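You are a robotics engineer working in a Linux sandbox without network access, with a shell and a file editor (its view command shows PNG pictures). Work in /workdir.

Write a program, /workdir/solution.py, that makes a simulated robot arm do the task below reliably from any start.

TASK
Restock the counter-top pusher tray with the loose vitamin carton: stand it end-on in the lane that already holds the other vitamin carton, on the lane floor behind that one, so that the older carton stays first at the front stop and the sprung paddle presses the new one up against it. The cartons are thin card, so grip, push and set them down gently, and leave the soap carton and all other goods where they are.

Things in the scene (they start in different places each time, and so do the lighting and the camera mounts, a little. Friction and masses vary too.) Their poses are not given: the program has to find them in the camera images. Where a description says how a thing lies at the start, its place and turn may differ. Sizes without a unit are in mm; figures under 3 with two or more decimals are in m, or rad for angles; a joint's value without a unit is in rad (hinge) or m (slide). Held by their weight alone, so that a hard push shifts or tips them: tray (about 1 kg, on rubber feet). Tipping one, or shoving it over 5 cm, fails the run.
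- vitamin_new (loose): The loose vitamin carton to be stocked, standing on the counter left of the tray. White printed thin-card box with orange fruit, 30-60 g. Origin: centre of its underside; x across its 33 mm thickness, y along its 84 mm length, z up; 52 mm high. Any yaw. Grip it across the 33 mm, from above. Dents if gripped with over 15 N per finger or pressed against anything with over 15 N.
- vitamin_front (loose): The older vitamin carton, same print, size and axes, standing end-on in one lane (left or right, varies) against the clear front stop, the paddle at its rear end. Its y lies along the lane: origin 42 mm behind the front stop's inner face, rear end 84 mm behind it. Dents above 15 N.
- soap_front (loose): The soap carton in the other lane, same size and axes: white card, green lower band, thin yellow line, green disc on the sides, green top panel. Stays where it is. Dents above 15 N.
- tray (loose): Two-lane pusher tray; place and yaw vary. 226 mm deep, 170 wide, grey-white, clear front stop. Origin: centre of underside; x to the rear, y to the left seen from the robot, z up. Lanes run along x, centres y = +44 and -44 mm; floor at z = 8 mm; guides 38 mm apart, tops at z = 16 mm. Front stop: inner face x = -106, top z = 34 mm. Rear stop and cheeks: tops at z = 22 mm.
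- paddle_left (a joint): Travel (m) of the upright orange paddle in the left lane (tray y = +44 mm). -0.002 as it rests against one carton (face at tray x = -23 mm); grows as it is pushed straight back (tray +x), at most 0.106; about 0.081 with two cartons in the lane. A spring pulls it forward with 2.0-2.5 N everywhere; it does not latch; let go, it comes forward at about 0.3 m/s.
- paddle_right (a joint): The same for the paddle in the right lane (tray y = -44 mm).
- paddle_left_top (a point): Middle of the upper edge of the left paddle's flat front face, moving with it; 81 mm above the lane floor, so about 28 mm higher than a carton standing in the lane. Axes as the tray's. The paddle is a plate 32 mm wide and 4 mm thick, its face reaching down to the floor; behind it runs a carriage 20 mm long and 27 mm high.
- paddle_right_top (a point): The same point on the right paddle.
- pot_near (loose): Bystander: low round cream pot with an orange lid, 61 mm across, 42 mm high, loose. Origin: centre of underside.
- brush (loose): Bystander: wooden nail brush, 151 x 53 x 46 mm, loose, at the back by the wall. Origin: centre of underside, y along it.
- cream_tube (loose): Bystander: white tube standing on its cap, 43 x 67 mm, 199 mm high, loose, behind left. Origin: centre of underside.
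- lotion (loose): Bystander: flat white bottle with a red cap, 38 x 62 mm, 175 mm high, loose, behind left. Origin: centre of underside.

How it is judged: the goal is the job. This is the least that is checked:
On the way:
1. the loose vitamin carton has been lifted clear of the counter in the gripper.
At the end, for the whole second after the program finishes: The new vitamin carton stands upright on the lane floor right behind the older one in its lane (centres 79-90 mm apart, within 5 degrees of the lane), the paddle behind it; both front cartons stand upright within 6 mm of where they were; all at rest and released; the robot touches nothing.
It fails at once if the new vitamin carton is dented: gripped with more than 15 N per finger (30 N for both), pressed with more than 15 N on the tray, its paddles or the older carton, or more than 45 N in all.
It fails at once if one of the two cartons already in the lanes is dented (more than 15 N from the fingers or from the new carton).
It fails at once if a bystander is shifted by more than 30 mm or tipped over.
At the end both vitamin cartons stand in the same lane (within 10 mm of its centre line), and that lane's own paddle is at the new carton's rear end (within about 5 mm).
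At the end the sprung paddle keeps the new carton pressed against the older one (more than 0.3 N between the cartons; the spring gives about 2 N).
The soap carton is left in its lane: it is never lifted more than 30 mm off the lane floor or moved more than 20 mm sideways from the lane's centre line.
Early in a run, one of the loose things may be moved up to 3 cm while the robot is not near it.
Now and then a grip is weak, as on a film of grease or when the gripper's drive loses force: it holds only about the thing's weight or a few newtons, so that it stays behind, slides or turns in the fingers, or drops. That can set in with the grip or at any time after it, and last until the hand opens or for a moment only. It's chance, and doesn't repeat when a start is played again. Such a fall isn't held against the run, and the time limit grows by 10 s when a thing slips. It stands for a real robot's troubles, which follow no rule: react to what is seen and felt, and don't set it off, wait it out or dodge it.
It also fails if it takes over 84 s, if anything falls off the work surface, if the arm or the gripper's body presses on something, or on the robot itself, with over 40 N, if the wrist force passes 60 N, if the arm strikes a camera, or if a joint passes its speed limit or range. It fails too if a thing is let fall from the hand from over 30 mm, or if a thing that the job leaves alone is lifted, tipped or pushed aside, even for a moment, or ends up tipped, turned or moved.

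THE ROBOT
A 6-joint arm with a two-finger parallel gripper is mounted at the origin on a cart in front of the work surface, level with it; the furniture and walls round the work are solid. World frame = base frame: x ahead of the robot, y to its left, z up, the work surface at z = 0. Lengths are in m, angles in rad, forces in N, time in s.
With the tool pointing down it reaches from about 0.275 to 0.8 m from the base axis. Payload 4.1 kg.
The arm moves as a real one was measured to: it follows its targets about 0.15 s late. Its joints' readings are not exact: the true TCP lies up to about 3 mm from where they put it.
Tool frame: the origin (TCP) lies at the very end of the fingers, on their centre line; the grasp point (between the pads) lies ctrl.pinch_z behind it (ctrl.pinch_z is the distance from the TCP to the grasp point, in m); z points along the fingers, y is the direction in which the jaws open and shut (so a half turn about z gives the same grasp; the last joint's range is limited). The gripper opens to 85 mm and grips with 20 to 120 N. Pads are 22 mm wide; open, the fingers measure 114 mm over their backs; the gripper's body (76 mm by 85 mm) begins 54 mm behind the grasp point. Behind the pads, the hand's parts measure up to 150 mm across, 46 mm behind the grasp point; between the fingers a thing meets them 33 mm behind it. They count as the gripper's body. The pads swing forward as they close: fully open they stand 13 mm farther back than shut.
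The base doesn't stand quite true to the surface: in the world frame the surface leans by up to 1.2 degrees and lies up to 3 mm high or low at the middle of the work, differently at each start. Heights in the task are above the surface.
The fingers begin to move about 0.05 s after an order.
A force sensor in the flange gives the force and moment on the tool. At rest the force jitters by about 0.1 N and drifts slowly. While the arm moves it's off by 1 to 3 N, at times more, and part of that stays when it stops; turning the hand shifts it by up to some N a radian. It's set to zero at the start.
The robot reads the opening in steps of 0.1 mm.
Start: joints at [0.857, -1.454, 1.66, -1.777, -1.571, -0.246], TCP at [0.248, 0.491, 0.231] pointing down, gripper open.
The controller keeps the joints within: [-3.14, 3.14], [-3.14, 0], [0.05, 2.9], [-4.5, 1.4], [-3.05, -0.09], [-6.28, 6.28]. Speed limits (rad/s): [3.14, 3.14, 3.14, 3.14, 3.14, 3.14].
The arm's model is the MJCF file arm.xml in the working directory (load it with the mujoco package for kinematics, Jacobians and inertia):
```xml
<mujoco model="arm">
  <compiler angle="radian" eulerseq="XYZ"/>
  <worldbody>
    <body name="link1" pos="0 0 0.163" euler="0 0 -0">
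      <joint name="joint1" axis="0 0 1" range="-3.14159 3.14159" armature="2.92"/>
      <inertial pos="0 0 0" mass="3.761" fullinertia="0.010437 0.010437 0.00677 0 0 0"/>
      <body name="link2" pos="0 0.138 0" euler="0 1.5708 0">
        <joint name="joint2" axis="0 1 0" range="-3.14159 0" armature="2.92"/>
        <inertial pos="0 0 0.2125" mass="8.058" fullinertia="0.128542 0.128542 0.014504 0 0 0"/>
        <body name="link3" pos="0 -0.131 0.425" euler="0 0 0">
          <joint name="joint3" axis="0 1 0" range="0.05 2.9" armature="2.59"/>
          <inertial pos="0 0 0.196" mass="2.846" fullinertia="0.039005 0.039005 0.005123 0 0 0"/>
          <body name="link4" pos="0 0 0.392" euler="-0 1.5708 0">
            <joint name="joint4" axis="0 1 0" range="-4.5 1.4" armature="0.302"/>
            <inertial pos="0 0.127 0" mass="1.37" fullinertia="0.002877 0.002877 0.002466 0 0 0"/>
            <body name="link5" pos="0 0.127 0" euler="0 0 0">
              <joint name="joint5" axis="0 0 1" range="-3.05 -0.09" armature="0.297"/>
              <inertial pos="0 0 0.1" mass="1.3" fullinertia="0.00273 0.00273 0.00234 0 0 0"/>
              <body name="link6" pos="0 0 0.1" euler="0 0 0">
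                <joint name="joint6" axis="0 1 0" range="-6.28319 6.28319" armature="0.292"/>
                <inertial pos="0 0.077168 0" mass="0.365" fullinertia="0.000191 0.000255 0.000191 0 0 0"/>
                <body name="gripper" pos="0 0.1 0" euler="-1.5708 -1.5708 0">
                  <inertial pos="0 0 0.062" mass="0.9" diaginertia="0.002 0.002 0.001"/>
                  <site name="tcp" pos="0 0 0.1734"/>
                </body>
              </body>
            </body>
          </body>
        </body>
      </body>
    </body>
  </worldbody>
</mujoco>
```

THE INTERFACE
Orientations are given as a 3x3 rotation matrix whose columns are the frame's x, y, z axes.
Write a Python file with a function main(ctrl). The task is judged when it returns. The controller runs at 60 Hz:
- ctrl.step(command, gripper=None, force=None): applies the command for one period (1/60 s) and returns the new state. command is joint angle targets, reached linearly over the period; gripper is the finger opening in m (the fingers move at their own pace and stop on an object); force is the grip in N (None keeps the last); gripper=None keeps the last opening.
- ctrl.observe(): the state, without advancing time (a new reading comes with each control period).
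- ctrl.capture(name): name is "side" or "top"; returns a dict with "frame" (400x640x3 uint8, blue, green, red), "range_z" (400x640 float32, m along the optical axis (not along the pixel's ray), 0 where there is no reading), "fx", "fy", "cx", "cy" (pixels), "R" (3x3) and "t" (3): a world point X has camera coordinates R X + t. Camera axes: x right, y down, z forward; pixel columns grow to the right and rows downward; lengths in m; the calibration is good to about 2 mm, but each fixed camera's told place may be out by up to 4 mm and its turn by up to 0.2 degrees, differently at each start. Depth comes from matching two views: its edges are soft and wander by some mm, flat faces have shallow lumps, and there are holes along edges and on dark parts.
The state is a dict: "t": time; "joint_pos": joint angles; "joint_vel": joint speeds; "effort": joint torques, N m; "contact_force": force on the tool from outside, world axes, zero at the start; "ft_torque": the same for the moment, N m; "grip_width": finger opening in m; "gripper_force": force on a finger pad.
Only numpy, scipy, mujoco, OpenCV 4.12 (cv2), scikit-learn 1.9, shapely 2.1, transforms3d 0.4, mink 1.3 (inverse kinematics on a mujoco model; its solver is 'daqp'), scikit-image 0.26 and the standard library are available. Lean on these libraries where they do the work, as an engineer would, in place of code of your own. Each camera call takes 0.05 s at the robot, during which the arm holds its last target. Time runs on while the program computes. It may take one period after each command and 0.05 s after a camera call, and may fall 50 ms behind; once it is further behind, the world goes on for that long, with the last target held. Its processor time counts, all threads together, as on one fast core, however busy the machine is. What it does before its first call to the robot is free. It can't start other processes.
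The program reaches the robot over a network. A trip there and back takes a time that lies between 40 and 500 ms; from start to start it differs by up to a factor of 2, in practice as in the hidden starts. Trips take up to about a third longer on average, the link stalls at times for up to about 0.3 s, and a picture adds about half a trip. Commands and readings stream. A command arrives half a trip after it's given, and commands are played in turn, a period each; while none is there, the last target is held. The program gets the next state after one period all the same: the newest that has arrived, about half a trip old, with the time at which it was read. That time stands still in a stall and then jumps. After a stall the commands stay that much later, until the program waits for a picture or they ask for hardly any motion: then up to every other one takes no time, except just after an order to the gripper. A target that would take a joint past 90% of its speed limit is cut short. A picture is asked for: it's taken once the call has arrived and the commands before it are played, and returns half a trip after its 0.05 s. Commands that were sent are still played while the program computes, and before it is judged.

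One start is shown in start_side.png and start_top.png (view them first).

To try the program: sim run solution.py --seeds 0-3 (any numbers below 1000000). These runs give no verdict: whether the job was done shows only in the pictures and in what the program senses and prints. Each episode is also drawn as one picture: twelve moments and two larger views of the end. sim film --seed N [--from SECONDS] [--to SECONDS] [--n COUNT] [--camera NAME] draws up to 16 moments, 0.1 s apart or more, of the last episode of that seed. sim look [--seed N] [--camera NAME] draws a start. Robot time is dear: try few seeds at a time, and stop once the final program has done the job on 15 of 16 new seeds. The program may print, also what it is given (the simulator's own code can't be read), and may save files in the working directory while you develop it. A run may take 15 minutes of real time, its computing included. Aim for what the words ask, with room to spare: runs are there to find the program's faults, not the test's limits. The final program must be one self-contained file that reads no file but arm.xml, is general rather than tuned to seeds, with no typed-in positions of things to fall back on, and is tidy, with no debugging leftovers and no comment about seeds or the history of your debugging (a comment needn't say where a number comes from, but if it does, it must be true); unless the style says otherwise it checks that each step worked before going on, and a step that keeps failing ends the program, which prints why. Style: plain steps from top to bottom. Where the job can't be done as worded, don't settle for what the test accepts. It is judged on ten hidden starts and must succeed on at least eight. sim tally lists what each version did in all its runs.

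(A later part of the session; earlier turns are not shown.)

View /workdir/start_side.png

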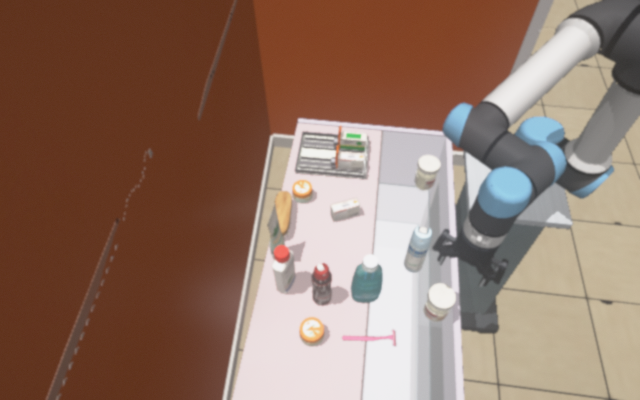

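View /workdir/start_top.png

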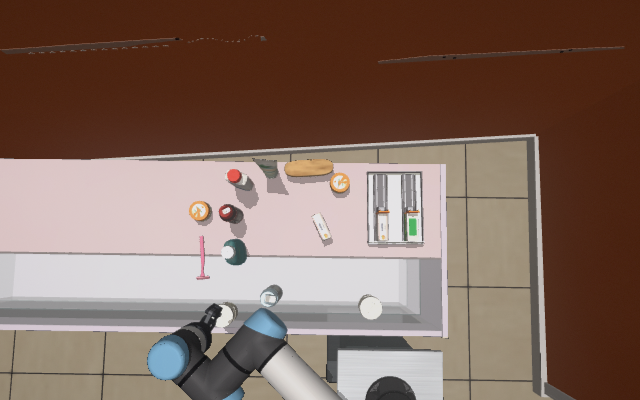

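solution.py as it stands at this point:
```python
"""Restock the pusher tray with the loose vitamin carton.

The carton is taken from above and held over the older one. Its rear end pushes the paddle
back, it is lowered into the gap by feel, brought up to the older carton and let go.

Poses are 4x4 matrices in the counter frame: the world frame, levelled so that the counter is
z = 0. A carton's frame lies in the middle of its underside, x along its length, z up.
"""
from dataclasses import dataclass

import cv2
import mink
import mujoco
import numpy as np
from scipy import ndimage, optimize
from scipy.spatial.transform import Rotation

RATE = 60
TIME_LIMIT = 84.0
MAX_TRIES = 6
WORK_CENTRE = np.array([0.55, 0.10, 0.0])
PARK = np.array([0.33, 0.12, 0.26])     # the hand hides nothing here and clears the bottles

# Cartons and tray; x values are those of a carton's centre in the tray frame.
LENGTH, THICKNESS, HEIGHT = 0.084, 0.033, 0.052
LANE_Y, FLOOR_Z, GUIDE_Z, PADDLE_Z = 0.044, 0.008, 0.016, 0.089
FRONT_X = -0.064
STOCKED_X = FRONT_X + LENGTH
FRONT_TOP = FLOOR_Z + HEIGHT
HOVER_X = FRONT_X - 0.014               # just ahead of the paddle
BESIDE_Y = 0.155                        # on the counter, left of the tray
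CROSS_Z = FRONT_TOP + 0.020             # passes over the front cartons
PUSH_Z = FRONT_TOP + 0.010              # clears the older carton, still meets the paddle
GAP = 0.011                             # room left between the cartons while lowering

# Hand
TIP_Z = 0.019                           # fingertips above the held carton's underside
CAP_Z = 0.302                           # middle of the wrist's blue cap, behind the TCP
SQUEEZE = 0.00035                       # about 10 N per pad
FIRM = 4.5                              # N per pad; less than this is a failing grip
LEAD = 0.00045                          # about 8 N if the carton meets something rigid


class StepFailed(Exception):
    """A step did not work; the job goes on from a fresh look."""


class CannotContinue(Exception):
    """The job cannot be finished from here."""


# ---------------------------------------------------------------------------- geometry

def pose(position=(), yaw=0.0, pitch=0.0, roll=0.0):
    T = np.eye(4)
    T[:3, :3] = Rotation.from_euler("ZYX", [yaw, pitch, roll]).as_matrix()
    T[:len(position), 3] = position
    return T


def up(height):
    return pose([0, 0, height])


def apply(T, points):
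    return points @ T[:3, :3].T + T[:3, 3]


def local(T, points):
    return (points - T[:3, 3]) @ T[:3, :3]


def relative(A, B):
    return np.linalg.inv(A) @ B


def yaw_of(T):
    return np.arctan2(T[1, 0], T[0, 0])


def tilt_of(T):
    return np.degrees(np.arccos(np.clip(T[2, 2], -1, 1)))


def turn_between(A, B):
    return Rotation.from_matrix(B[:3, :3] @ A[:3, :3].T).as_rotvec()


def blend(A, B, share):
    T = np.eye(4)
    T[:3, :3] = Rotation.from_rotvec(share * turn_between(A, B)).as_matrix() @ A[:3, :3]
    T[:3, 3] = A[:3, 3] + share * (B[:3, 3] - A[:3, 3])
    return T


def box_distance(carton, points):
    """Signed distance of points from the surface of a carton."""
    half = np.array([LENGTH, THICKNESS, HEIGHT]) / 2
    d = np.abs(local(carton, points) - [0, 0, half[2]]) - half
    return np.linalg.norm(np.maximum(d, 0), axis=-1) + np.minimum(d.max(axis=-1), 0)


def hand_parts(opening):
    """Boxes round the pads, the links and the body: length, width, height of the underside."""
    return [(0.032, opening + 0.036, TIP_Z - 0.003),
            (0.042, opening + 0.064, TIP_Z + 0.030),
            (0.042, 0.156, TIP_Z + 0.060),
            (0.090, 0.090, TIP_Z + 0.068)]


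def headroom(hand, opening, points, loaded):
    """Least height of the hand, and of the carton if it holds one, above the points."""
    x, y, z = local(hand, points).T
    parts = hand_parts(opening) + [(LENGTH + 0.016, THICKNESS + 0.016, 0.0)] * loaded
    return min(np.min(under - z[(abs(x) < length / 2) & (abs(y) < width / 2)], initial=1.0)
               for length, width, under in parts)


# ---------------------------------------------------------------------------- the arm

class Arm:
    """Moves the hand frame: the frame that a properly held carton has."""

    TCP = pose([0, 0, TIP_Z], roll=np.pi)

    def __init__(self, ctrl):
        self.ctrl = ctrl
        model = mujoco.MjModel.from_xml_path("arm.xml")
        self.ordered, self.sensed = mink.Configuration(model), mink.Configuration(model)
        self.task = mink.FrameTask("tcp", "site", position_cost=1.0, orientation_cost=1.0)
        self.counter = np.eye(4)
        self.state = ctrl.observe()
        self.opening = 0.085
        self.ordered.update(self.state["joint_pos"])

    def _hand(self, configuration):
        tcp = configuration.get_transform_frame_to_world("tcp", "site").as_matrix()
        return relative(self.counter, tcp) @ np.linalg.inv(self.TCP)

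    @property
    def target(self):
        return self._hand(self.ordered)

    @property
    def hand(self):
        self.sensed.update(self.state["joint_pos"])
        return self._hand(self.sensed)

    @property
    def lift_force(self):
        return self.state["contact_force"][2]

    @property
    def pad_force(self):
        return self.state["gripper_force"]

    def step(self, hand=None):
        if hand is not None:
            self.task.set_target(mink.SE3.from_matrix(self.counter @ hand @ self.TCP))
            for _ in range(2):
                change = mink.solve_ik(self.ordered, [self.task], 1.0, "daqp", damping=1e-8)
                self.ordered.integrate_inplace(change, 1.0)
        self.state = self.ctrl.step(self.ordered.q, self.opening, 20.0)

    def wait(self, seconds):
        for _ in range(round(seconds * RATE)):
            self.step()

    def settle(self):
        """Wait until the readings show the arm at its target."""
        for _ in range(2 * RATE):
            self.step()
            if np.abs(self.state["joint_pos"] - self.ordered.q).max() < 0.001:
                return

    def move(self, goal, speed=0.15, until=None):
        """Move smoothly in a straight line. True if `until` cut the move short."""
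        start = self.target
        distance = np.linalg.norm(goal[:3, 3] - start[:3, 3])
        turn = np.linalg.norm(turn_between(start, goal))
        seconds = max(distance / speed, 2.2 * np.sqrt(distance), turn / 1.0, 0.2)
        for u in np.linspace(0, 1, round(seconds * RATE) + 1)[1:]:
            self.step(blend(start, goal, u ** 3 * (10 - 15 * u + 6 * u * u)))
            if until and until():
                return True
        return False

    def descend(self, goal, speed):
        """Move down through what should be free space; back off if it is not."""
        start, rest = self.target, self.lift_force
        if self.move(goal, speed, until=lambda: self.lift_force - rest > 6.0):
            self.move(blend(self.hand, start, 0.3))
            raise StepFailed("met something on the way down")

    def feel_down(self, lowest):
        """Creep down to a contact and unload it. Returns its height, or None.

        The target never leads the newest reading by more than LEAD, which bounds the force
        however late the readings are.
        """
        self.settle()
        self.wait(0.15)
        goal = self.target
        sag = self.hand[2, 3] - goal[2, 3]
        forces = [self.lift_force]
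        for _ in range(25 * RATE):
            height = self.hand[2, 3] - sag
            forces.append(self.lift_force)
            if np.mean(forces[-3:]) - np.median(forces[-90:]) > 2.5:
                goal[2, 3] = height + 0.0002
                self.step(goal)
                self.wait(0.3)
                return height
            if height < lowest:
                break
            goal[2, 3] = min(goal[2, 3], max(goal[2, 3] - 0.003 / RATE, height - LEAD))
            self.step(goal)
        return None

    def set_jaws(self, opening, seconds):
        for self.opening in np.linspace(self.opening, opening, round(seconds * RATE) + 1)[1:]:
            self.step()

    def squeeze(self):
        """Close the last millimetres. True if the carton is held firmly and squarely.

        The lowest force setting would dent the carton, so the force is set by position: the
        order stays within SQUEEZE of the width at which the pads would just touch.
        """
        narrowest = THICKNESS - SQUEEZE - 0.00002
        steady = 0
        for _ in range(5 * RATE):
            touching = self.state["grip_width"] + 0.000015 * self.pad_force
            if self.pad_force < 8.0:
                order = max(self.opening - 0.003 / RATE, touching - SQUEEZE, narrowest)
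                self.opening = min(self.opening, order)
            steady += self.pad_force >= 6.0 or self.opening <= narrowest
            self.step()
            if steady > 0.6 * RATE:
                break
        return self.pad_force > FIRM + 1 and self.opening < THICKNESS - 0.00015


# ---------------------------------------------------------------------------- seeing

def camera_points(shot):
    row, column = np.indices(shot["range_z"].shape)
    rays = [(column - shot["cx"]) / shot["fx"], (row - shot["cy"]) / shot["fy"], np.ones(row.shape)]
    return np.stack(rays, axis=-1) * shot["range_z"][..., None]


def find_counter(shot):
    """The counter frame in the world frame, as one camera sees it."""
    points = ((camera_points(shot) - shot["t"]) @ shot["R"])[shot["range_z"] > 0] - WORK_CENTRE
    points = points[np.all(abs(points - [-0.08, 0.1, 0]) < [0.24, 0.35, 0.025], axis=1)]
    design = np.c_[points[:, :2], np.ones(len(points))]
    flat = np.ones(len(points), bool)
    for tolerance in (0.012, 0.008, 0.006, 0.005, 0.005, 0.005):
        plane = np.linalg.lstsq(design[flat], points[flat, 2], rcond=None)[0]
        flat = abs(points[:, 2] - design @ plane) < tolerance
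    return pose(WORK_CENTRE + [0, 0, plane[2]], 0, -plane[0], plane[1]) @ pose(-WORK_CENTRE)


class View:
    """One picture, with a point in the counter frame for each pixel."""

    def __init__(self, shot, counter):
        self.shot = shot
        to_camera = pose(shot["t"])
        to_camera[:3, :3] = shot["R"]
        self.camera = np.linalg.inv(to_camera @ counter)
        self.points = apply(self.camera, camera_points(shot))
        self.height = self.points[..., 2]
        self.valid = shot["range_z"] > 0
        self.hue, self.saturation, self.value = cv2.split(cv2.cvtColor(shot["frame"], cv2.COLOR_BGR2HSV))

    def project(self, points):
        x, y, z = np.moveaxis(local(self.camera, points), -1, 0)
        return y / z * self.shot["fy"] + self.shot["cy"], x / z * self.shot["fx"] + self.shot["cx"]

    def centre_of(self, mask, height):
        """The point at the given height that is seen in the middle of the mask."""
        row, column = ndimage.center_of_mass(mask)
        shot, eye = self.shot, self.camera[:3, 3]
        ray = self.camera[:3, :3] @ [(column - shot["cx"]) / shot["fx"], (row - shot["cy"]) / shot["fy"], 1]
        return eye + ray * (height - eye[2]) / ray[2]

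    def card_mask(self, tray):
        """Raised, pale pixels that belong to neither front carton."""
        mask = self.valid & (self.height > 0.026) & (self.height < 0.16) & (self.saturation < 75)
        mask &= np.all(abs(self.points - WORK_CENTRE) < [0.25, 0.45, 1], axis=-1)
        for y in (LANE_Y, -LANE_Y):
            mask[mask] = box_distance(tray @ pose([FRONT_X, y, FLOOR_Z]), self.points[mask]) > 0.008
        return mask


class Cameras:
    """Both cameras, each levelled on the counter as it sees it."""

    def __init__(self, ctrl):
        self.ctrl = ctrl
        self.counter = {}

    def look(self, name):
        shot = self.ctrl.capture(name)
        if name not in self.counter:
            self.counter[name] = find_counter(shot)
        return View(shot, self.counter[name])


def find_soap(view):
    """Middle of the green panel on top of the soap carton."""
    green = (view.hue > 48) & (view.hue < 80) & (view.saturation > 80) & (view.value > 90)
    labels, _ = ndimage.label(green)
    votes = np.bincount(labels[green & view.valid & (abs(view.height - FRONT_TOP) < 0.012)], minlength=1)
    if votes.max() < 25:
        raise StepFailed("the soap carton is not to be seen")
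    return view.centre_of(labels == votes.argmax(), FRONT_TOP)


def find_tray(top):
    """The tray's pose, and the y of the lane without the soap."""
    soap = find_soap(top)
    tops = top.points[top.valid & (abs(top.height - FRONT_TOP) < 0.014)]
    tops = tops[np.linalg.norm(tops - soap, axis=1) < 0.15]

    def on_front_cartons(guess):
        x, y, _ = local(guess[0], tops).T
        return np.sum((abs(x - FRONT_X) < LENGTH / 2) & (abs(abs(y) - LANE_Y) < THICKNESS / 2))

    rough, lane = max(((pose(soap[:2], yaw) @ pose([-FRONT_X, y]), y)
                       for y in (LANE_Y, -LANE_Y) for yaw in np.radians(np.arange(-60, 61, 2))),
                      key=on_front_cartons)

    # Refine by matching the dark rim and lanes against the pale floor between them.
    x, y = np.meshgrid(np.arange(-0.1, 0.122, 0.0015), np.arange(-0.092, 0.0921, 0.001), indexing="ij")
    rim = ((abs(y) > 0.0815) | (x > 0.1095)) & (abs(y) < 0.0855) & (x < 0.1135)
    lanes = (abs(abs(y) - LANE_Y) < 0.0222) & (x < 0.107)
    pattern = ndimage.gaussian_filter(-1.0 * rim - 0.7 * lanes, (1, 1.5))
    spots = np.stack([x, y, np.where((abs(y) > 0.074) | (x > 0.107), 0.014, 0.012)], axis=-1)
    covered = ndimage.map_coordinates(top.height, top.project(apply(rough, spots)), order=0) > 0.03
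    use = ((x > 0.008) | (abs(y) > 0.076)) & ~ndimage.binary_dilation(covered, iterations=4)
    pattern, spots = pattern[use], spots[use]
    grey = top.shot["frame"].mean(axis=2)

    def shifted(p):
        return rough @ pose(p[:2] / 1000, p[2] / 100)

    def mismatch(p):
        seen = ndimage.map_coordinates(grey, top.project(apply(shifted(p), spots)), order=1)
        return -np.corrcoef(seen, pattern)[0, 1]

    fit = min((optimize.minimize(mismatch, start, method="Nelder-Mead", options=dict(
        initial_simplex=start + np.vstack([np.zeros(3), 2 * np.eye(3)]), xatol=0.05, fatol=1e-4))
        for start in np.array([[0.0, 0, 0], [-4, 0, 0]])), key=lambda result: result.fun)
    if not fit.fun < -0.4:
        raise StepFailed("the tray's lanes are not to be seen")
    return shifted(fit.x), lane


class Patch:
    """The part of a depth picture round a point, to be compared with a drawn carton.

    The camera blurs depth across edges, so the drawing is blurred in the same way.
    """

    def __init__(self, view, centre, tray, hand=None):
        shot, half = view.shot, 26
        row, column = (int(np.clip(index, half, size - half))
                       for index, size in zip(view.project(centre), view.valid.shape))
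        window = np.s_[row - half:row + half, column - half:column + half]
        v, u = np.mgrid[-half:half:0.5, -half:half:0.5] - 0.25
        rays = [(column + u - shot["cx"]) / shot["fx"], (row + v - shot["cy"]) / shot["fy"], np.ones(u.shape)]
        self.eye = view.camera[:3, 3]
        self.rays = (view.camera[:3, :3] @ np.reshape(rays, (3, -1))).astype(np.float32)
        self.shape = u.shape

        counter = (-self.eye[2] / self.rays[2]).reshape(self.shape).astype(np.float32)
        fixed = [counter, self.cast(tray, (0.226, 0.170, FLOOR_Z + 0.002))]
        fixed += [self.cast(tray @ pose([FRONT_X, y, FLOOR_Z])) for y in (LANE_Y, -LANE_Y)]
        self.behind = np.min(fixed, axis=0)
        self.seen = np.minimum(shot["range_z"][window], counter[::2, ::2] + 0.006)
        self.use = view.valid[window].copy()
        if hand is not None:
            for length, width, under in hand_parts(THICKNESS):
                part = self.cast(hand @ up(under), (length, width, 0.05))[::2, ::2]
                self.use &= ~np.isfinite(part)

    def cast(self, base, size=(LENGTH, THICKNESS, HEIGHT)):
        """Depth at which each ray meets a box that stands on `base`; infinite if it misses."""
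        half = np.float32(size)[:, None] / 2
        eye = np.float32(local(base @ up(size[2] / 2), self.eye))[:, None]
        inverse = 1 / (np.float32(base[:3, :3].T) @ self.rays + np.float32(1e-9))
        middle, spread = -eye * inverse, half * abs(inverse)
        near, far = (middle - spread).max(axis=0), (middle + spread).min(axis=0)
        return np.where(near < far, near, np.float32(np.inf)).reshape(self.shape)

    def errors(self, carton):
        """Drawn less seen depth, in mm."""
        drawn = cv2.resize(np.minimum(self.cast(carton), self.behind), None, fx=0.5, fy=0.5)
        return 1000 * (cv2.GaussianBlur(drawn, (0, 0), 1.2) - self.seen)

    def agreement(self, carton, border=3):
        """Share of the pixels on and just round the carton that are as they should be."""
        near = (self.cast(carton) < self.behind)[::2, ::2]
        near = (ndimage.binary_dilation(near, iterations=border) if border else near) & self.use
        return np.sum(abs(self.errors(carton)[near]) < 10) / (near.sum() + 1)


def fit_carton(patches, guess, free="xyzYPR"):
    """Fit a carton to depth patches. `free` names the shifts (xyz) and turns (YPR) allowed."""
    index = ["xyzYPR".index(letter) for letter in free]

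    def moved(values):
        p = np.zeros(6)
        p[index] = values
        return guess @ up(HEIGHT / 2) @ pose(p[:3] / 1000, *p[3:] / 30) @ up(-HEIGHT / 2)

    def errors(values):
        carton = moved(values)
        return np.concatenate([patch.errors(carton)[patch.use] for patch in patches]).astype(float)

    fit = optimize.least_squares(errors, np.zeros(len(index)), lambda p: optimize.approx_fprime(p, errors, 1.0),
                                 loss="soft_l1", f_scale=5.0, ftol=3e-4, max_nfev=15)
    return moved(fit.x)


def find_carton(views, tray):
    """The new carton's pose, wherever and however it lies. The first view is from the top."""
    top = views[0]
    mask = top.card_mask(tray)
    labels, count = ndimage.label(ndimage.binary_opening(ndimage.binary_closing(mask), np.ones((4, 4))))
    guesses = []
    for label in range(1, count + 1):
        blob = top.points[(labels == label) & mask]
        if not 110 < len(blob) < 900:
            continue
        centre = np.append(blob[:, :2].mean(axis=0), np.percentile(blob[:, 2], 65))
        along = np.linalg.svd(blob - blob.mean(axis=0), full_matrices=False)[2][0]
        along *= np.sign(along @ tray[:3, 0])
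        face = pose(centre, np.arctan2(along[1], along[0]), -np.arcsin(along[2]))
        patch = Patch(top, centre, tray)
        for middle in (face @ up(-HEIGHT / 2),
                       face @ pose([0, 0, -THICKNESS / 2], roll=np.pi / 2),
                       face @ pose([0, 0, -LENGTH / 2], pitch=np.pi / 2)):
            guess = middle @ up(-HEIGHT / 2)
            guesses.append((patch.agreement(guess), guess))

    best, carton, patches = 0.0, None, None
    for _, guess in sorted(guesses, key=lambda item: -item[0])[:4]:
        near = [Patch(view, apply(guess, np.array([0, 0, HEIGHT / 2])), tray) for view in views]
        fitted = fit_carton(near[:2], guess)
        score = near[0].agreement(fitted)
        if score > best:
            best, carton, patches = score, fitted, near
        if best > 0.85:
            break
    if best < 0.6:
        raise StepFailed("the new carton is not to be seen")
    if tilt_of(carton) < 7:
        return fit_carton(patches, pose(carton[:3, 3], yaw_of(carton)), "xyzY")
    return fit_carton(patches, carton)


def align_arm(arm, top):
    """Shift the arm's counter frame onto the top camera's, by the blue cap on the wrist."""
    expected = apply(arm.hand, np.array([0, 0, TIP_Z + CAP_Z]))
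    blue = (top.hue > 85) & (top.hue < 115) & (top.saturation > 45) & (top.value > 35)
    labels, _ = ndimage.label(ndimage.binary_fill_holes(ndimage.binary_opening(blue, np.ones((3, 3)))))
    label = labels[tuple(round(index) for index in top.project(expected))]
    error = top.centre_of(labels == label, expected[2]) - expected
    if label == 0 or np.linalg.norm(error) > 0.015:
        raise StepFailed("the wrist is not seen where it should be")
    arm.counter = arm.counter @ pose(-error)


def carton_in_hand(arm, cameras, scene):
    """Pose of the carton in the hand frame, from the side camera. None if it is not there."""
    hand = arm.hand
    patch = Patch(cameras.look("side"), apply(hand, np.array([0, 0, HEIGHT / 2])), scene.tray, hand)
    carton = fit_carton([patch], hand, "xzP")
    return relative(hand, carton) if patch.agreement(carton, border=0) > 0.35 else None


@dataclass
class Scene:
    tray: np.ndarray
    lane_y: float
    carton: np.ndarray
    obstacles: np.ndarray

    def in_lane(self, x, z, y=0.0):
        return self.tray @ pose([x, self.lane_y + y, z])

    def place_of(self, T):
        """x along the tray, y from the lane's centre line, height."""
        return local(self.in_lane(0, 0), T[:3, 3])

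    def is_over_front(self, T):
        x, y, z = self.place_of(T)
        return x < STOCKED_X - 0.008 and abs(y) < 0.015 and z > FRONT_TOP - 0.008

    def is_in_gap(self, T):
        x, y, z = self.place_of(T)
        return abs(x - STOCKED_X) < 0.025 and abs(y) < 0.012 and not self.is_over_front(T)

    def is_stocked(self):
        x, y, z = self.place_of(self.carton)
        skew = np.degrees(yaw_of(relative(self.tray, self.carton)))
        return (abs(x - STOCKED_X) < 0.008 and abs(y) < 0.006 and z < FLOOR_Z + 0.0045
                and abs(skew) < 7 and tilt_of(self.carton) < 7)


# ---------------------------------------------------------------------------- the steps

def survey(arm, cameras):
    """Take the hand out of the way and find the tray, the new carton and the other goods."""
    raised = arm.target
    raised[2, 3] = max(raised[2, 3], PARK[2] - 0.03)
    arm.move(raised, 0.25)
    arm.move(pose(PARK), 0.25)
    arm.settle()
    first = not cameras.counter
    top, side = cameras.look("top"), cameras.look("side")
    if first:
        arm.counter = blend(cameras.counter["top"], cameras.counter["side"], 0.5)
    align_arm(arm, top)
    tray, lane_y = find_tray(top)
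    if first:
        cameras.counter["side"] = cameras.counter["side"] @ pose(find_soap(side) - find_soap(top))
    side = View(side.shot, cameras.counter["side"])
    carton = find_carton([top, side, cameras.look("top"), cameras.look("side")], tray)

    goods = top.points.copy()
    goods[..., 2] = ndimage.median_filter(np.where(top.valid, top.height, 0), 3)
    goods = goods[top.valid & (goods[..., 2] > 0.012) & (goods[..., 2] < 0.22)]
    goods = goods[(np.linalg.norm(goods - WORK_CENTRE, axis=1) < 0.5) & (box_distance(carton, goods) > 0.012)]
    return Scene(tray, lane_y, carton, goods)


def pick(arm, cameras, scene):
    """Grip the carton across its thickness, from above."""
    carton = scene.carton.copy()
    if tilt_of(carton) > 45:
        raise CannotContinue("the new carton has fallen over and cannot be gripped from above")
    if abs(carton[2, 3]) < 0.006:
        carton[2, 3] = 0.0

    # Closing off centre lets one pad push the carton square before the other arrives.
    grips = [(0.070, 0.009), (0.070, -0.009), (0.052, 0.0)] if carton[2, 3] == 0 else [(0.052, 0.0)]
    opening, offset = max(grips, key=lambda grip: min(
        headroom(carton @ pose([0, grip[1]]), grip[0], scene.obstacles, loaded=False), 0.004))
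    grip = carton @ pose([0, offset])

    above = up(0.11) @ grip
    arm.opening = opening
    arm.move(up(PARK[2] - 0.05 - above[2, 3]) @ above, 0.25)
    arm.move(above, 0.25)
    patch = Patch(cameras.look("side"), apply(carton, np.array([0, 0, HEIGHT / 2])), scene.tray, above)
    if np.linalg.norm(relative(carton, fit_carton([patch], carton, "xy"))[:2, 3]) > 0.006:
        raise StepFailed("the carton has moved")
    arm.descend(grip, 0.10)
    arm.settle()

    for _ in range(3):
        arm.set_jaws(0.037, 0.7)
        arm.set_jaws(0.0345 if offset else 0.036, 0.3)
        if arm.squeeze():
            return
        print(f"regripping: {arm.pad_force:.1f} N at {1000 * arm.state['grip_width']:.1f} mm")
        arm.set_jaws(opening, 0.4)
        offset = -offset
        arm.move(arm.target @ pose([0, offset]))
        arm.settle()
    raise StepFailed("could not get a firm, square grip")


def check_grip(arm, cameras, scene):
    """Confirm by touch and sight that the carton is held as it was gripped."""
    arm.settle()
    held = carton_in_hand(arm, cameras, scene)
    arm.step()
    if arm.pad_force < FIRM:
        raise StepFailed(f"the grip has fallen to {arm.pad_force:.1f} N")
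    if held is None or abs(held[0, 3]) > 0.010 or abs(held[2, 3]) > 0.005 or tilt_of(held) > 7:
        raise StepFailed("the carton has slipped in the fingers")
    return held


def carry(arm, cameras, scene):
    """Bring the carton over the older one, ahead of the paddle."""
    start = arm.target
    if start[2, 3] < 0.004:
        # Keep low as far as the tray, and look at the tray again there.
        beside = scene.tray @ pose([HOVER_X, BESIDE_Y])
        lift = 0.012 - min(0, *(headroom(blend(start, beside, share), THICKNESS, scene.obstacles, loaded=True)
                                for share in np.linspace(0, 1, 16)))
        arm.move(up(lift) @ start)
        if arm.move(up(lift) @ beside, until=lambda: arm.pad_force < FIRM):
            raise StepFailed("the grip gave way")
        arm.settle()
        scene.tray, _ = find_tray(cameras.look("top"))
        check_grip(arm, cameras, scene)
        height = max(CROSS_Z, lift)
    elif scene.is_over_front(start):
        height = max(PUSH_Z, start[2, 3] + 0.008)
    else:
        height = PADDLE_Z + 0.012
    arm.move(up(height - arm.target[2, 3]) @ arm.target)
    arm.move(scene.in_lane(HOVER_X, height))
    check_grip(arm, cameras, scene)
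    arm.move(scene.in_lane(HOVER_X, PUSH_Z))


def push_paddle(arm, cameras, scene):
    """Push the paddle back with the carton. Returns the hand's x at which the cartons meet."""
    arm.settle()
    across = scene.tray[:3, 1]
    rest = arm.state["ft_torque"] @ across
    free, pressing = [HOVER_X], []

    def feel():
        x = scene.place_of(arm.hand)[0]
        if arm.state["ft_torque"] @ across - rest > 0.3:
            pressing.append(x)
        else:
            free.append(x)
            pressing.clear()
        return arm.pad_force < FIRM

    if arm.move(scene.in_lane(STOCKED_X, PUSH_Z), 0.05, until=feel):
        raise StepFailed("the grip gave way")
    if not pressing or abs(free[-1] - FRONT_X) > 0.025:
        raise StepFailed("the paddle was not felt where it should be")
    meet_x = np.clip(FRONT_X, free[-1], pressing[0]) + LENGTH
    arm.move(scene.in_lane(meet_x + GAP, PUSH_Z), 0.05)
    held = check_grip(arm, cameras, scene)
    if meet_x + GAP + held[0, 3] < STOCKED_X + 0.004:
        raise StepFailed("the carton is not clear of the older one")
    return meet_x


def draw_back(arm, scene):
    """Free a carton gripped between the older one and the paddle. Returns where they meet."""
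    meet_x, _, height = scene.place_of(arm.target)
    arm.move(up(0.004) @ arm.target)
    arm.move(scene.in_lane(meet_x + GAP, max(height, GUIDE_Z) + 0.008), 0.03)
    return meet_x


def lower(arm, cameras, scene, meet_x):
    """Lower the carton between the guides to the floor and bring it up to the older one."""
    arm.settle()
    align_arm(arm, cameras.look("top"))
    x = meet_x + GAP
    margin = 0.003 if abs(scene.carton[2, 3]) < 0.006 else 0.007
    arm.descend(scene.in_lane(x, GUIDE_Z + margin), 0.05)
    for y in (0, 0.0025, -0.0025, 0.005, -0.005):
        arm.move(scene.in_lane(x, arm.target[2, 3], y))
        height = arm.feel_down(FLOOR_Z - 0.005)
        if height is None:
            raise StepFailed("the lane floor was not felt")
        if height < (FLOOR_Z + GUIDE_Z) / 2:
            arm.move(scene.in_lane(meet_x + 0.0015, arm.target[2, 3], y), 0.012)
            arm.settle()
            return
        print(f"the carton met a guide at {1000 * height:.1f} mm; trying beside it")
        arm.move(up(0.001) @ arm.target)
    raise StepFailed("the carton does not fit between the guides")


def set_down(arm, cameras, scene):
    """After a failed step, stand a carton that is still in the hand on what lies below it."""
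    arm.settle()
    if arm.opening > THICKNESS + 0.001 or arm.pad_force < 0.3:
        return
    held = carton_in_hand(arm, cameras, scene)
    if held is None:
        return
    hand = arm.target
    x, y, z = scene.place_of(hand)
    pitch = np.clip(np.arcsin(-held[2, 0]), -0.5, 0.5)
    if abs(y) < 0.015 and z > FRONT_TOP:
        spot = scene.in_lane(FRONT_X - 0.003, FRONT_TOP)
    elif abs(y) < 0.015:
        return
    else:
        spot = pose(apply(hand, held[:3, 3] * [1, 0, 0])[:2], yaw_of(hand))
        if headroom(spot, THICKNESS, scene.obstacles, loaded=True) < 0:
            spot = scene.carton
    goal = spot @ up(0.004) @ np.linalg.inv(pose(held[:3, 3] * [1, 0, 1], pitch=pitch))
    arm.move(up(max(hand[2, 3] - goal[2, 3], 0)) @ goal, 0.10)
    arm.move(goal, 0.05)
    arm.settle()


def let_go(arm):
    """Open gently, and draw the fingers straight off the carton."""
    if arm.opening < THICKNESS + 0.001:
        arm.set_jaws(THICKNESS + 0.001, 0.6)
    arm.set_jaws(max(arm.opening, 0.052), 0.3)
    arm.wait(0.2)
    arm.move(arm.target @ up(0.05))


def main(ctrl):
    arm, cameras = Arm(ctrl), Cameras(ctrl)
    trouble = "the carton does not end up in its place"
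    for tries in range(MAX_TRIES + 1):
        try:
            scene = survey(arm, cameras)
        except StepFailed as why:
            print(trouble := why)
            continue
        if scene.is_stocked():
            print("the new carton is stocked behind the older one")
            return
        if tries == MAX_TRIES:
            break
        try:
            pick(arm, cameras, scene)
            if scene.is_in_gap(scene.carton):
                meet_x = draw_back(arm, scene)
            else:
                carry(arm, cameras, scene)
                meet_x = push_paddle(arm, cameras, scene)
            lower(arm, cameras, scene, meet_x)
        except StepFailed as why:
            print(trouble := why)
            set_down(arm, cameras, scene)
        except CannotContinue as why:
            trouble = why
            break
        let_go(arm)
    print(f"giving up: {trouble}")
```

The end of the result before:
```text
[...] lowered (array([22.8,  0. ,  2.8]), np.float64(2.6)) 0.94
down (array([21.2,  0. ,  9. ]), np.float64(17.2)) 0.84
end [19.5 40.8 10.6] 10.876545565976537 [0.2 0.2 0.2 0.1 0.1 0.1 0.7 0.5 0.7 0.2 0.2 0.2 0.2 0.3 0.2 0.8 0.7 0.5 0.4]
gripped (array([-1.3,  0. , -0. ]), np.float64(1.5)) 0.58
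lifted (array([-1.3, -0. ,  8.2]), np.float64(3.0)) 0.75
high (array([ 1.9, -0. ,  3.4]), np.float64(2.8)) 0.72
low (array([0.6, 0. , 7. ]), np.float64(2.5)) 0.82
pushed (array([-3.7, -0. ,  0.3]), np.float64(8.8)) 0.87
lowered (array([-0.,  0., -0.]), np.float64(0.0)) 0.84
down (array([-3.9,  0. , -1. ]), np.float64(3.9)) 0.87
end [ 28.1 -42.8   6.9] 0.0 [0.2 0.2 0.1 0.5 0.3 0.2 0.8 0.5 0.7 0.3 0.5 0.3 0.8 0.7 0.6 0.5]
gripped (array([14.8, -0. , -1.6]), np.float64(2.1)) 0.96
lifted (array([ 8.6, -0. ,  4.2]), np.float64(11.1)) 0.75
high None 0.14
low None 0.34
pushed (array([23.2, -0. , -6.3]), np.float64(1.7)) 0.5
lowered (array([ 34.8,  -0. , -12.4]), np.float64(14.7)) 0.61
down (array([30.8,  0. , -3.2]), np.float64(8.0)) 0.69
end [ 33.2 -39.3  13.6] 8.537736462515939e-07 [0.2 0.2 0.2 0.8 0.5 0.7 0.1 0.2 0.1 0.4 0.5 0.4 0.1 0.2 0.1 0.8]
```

```bash
cd /workdir; python - <<'E'
s=open('solution.py').read()
def rep(a,b,n=1):
    global s
    assert s.count(a)>=1,a
    s=s.replace(a,b)
# Tray class
a=s.index("@dataclass"); b=s.index("# ---------------------------------------------------------------------------- the steps")
s=s[:a].rstrip()+"\n\n\n"+s[b:]
rep('''# ---------------------------------------------------------------------------- the arm
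''','''@dataclass
class Tray:
    frame: np.ndarray
    lane_y: float                       # centre of the vitamin lane
    paddle_x: float                     # face of that lane's paddle

    def in_lane(self, x, z, y=0.0):
        return self.frame @ pose([x, self.lane_y + y, z])

    def place_of(self, T):
        """x along the tray, y from the lane's centre line, height."""
        return local(self.in_lane(0, 0), T[:3, 3])

    def boxes(self):
        """Floor, front cartons, paddles and carriages, each as (pose of underside, size)."""
        boxes = [(self.frame, (0.226, 0.170, FLOOR_Z + 0.002))]
        for y, face in ((self.lane_y, self.paddle_x), (-self.lane_y, FRONT_X + LENGTH / 2)):
            boxes += [(self.frame @ pose([FRONT_X, y, FLOOR_Z]), SIZE),
                      (self.frame @ pose([face + 0.002, y]), (0.004, 0.032, PADDLE_Z)),
                      (self.frame @ pose([face + 0.014, y]), (0.020, 0.028, FLOOR_Z + 0.027))]
        return boxes

    def is_over_front(self, carton):
        x, y, z = self.place_of(carton)
        return x < STOCKED_X - 0.008 and abs(y) < 0.015 and z > FRONT_TOP - 0.008

    def is_in_gap(self, carton):
        x, y, _ = self.place_of(carton)
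        return abs(x - STOCKED_X) < 0.025 and abs(y) < 0.012 and self.paddle_x > x

    def is_stocked(self, carton):
        x, y, z = self.place_of(carton)
        skew = np.degrees(yaw_of(relative(self.frame, carton)))
        return (abs(x - STOCKED_X) < 0.008 and abs(y) < 0.006 and z < FLOOR_Z + 0.004
                and abs(skew) < 7 and tilt_of(carton) < 7
                and abs(self.paddle_x - STOCKED_X - LENGTH / 2) < 0.006)


@dataclass
class Scene:
    tray: Tray
    carton: np.ndarray
    obstacles: np.ndarray               # points on everything but the new carton


# ---------------------------------------------------------------------------- the arm
''')
rep("LENGTH, THICKNESS, HEIGHT = 0.084","SIZE = LENGTH, THICKNESS, HEIGHT = 0.084")
rep('''def box_distance(carton, points):
    """Signed distance of points from the surface of a carton."""
    half = np.array([LENGTH, THICKNESS, HEIGHT]) / 2
    d = np.abs(local(carton, points) - [0, 0, half[2]]) - half
    return np.linalg.norm(np.maximum(d, 0), axis=-1) + np.minimum(d.max(axis=-1), 0)
''','''def middle_of(carton):
    return apply(carton, np.array([0, 0, HEIGHT / 2]))


def box_distance(points, base, size=SIZE):
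    """Distance of points from a box that stands on `base`."""
    beyond = abs(local(base @ up(size[2] / 2), points)) - np.array(size) / 2
    return np.linalg.norm(np.maximum(beyond, 0), axis=-1)
''')
rep('''        """Raised, pale pixels that belong to neither front carton."""''','''        """Raised, pale pixels that belong neither to the tray nor to the front cartons."""''')
rep('''        for y in (LANE_Y, -LANE_Y):
            mask[mask] = box_distance(tray @ pose([FRONT_X, y, FLOOR_Z]), self.points[mask]) > 0.008
''','''        for box in tray.boxes():
            mask[mask] = box_distance(self.points[mask], *box) > 0.006
''')
rep('''    """The tray's pose, and the y of the lane without the soap."""''','''    """The tray, with the lane that does not hold the soap."""''')
rep('''    return shifted(fit.x), lane
''','''    frame = shifted(fit.x)

    x, y = np.meshgrid(np.arange(-0.03, 0.09, 0.001), lane + np.linspace(-0.012, 0.012, 9), indexing="ij")
    edge = top.project(apply(frame, np.stack([x + 0.001, y, np.full(x.shape, PADDLE_Z - 0.004)], axis=-1)))
    blue, green, red = cv2.split(top.shot["frame"].astype(np.float32))
    orange = ndimage.map_coordinates((2 * red - green - blue) / (red + 20), edge, order=1)
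    return Tray(frame, lane, x[np.percentile(orange, 25, axis=1).argmax(), 0])
''')
rep('''        fixed = [counter, self.cast(tray, (0.226, 0.170, FLOOR_Z + 0.002))]
        fixed += [self.cast(tray @ pose([FRONT_X, y, FLOOR_Z])) for y in (LANE_Y, -LANE_Y)]
        self.behind = np.min(fixed, axis=0)
''','''        self.behind = np.min([counter] + [self.cast(*box) for box in tray.boxes()], axis=0)
''')
rep("size=(LENGTH, THICKNESS, HEIGHT)","size=SIZE")
rep("along @ tray[:3, 0]","along @ tray.frame[:3, 0]")
rep("apply(guess, np.array([0, 0, HEIGHT / 2]))","middle_of(guess)")
rep("apply(hand, np.array([0, 0, HEIGHT / 2]))","middle_of(hand)")
rep("apply(carton, np.array([0, 0, HEIGHT / 2]))","middle_of(carton)")
rep('''    carton = fit_carton([patch], hand, "xzP")
    return relative(hand, carton) if patch.agreement(carton, border=0) > 0.35 else None
''','''    carton = fit_carton([patch], hand, "xyzP")
    if patch.agreement(carton, border=0) < 0.4:
        return None
    # Depth is the least sure direction: slide the carton along the line of sight to the jaws.
    held, sight = relative(hand, carton), local(hand, patch.eye)
    return pose(-sight * held[1, 3] / sight[1]) @ held
''')
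rep("tray, lane_y = find_tray(top)","tray = find_tray(top)")
rep("box_distance(carton, goods)","box_distance(goods, carton)")
rep("Scene(tray, lane_y, carton, goods)","Scene(tray, carton, goods)")
rep("scene.tray, _ = find_tray","scene.tray = find_tray")
rep("scene.tray @ pose","scene.tray.frame @ pose")
rep("scene.tray[:3, 1]","scene.tray.frame[:3, 1]")
for n in ("in_lane","place_of","is_over_front","is_in_gap"): rep("scene."+n,"scene.tray."+n)
rep("scene.is_stocked()","scene.tray.is_stocked(scene.carton)")
rep('''    held = check_grip(arm, cameras, scene)
    if meet_x''','''    scene.tray.paddle_x = meet_x + GAP + LENGTH / 2
    held = check_grip(arm, cameras, scene)
    if meet_x''')
rep("abs(held[0, 3]) > 0.010 or abs(held[2, 3]) > 0.005 or tilt_of(held) > 7","abs(held[0, 3]) > 0.012 or abs(held[2, 3]) > 0.008 or tilt_of(held) > 10")
open('solution.py','w').write(s)
E
cat > dev/wrap.py <<'E'

# ---- development logging
import pickle as _pk, time as _time
np.set_printoptions(precision=1,suppress=True,linewidth=200)
_L=dict(log=[],shots=[],ev=[]); _A=[None]; _tag=['']
def _t(): return f"[{_A[0].state['t']:5.1f}]"
_step=Arm.step
def _s(self,hand=None):
    _A[0]=self; _step(self,hand); _L['log'].append((_tag[0],self.ordered.q.copy(),self.opening,self.state))
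Arm.step=_s
_look=Cameras.look
def _l(self,name):
    v=_look(self,name); _L['shots'].append((_tag[0],name,v.shot,self.counter[name].copy(),_A[0].hand,_A[0].counter.copy(),_A[0].state['t'])); return v
Cameras.look=_l
def _desc(T): return f"{T[:3,3]*1e3} yaw {np.degrees(yaw_of(T)):.1f} tilt {tilt_of(T):.1f}"
def _wrap(name,show=None):
    f=globals()[name]
    def g(*a,**k):
        old=_tag[0]; _tag[0]=name; n=len(_L['log'])
        try: r=f(*a,**k)
        except Exception as e:
            print(_t(),name,'RAISED'); raise
        finally: _tag[0]=old
        if show: print(_t(),name,show(r,a,_L['log'][n:]))
        _L['ev'].append((name,_A[0].state['t'],r)); return r
    globals()[name]=g
def _pk_(l): 
    if not l: return ''
    F=np.array([x[3]['contact_force'] for x in l]); return f"pad max {max(x[3]['gripper_force'] for x in l):.1f} end {l[-1][3]['gripper_force']:.1f} dF {np.abs(F-F[0]).max(0)}"
_wrap('survey',lambda r,a,l:f"tray {_desc(r.tray.frame)} lane {r.tray.lane_y} pad {r.tray.paddle_x*1e3:.0f} carton {_desc(r.carton)} inlane {r.tray.place_of(r.carton)*1e3}")
_wrap('pick',lambda r,a,l:f"{_pk_(l[-200:])} open {a[0].opening*1e3:.2f}")
_wrap('carton_in_hand',lambda r,a,l:None if r is None else _desc(r)+f' pad {a[0].pad_force:.1f}')
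_wrap('carry',lambda r,a,l:_desc(a[2].tray.frame)+_pk_(l)); _wrap('push_paddle',lambda r,a,l:f"meet {r*1e3:.1f} {_pk_(l)}")
_wrap('lower',lambda r,a,l:f"{a[2].tray.place_of(a[0].target)*1e3} {_pk_(l)}"); _wrap('set_down',lambda r,a,l:_pk_(l)); _wrap('let_go'); _wrap('draw_back',lambda r,a,l:r)
_al=align_arm
def align_arm(arm,top):
    c=arm.counter.copy(); _al(arm,top); print(_t(),'align',(arm.counter-c)[:2,3]*1e3)
if PROBE:
    _lower=lower
    def lower(arm,cameras,scene,meet_x):
        _lower(arm,cameras,scene,meet_x); tr=scene.tray; P=arm.target; x,y0,z=tr.place_of(P); ys=[]
        arm.move(tr.in_lane(x+.004,z+.002,y0)); arm.settle(); _tag[0]='probe'
        for sg in (1,-1):
            arm.wait(.5); t0=arm.state['ft_torque']@tr.frame[:3,0]; y=y0
            for _ in range(400):
                y+=sg*.001/60; arm.step(tr.in_lane(x+.004,z+.002,y))
                if abs(arm.state['ft_torque']@tr.frame[:3,0]-t0)>.3: break
            ys.append(tr.place_of(arm.hand)[1]*1e3); arm.move(tr.in_lane(x+.004,z+.002,ys[0]/1e3-.0015 if sg>0 else np.mean(ys)/1e3)); y0=tr.place_of(arm.target)[1]; arm.settle()
        print('PROBE centre %.2f play %.2f lane %s yaw %.1f'%(np.mean(ys),ys[0]-ys[1],tr.lane_y,np.degrees(yaw_of(tr.frame)))); _L['truth']=(np.mean(ys),tr,arm.counter.copy())
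        arm.move(tr.in_lane(x,z,y0),.01); arm.settle()
_main=main
def main(ctrl):
    try: _main(ctrl)
    finally:
        sc=[e[2] for e in _L['ev'] if e[0]=='survey']; nm=f"data/run_{sc[0].tray.frame[0,3]*1e4:.0f}_{int(_time.time())%100000}.pkl" if sc else 'data/run_x.pkl'
        cv=lambda o: {k:cv(v) for k,v in vars(o).items()} if isinstance(o,(Scene,Tray)) else o
        _L['ev']=[(a,b,cv(c)) for a,b,c in _L['ev']]
        if 'truth' in _L: _L['truth']=tuple(cv(o) for o in _L['truth'])
        _pk.dump(_L,open(nm,'wb')); print(nm)
E
cat > dev/go.sh <<'E'
#!/bin/bash
(cat solution.py; echo "PROBE=$2"; cat dev/wrap.py; [ -n "$3" ] && cat $3) > dev/run.py; sim run dev/run.py --seeds $1
E
chmod +x dev/go.sh; dev/go.sh 0-3 1
```

```text
seed 0: stopped at 3.90 s: the program stopped with an error, or used up its computing time (3.9 s, 0.13 s of it while the program computed)
  peaks (forces smoothed over 0.04 s; joint_speed as a share of its limit): {'wrist_N': 1.17, 'joint_speed': 0.37}
  printed:
    Traceback (most recent call last):
      File "/workdir/dev/run.py", line 817, in main
        try: _main(ctrl)
             ~~~~~^^^^^^
      File "/workdir/dev/run.py", line 739, in main
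        scene = survey(arm, cameras)
      File "/workdir/dev/run.py", line 784, in g
        try: r=f(*a,**k)
               ~^^^^^^^^
      File "/workdir/dev/run.py", line 559, in survey
        carton = find_carton([top, side, cameras.look("top"), cameras.look("side")], tray)
      File "/workdir/dev/run.py", line 503, in find_carton
        near = [Patch(view, middle_of(guess), tray) for view in views]
                            ~~~~~~~~~^^^^^^^
      File "/workdir/dev/run.py", line 97, in middle_of
        return middle_of(carton)
      File "/workdir/dev/run.py", line 97, in middle_of
        return middle_of(carton)
      File "/workdir/dev/run.py", line 97, in middle_of
        return middle_of(carton)
    RecursionError: maximum recursion depth exceeded
    [  2.2] align [-1.5  1. ]
    [  2.2] survey RAISED
    data/run_x.pkl
seed 1: stopped at 3.93 s: the program stopped with an error, or used up its computing time (3.93 s, 0.13 s of it while the program computed)
  peaks (forces smoothed over 0.04 s; joint_speed as a share of its limit): {'wrist_N': 1.16, 'joint_speed': 0.37}
  printed:
    Traceback (most recent call last):
      File "/workdir/dev/run.py", line 817, in main
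        try: _main(ctrl)
             ~~~~~^^^^^^
      File "/workdir/dev/run.py", line 739, in main
        scene = survey(arm, cameras)
      File "/workdir/dev/run.py", line 784, in g
        try: r=f(*a,**k)
               ~^^^^^^^^
      File "/workdir/dev/run.py", line 559, in survey
        carton = find_carton([top, side, cameras.look("top"), cameras.look("side")], tray)
      File "/workdir/dev/run.py", line 503, in find_carton
        near = [Patch(view, middle_of(guess), tray) for view in views]
                            ~~~~~~~~~^^^^^^^
      File "/workdir/dev/run.py", line 97, in middle_of
        return middle_of(carton)
      File "/workdir/dev/run.py", line 97, in middle_of
        return middle_of(carton)
      File "/workdir/dev/run.py", line 97, in middle_of
        return middle_of(carton)
    RecursionError: maximum recursion depth exceeded
    [  2.2] align [ 3.8 -3.8]
    [  2.2] survey RAISED
    data/run_x.pkl
seed 2: stopped at 3.64 s: the program stopped with an error, or used up its computing time (3.64 s, 0.12 s of it while the program computed)
  peaks (forces smoothed over 0.04 s; joint_speed as a share of its limit): {'wrist_N': 1.16, 'joint_speed': 0.37}
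  printed:
    Traceback (most recent call last):
      File "/workdir/dev/run.py", line 817, in main
        try: _main(ctrl)
             ~~~~~^^^^^^
      File "/workdir/dev/run.py", line 739, in main
        scene = survey(arm, cameras)
      File "/workdir/dev/run.py", line 784, in g
        try: r=f(*a,**k)
               ~^^^^^^^^
      File "/workdir/dev/run.py", line 559, in survey
        carton = find_carton([top, side, cameras.look("top"), cameras.look("side")], tray)
      File "/workdir/dev/run.py", line 503, in find_carton
        near = [Patch(view, middle_of(guess), tray) for view in views]
                            ~~~~~~~~~^^^^^^^
      File "/workdir/dev/run.py", line 97, in middle_of
        return middle_of(carton)
      File "/workdir/dev/run.py", line 97, in middle_of
        return middle_of(carton)
      File "/workdir/dev/run.py", line 97, in middle_of
        return middle_of(carton)
    RecursionError: maximum recursion depth exceeded
    [  2.1] align [0.6 1.5]
    [  2.1] survey RAISED
    data/run_x.pkl
seed 3: stopped at 3.85 s: the program stopped with an error, or used up its computing time (3.85 s, 0.13 s of it while the program computed)
  peaks (forces smoothed over 0.04 s; joint_speed as a share of its limit): {'wrist_N': 1.15, 'joint_speed': 0.37}
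  printed:
    Traceback (most recent call last):
      File "/workdir/dev/run.py", line 817, in main
        try: _main(ctrl)
             ~~~~~^^^^^^
      File "/workdir/dev/run.py", line 739, in main
        scene = survey(arm, cameras)
      File "/workdir/dev/run.py", line 784, in g
        try: r=f(*a,**k)
               ~^^^^^^^^
      File "/workdir/dev/run.py", line 559, in survey
        carton = find_carton([top, side, cameras.look("top"), cameras.look("side")], tray)
      File "/workdir/dev/run.py", line 503, in find_carton
        near = [Patch(view, middle_of(guess), tray) for view in views]
                            ~~~~~~~~~^^^^^^^
      File "/workdir/dev/run.py", line 97, in middle_of
        return middle_of(carton)
      File "/workdir/dev/run.py", line 97, in middle_of
        return middle_of(carton)
      File "/workdir/dev/run.py", line 97, in middle_of
        return middle_of(carton)
    RecursionError: maximum recursion depth exceeded
    [  2.1] align [2.6 2.5]
    [  2.1] survey RAISED
    data/run_x.pkl
seed 0 drawn, picture: /workdir/pics/film_24_0.png
seed 1 drawn, picture: /workdir/pics/film_24_1.png
seed 2 drawn, picture: /workdir/pics/film_24_2.png
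seed 3 drawn, picture: /workdir/pics/film_24_3.png
4 run
```

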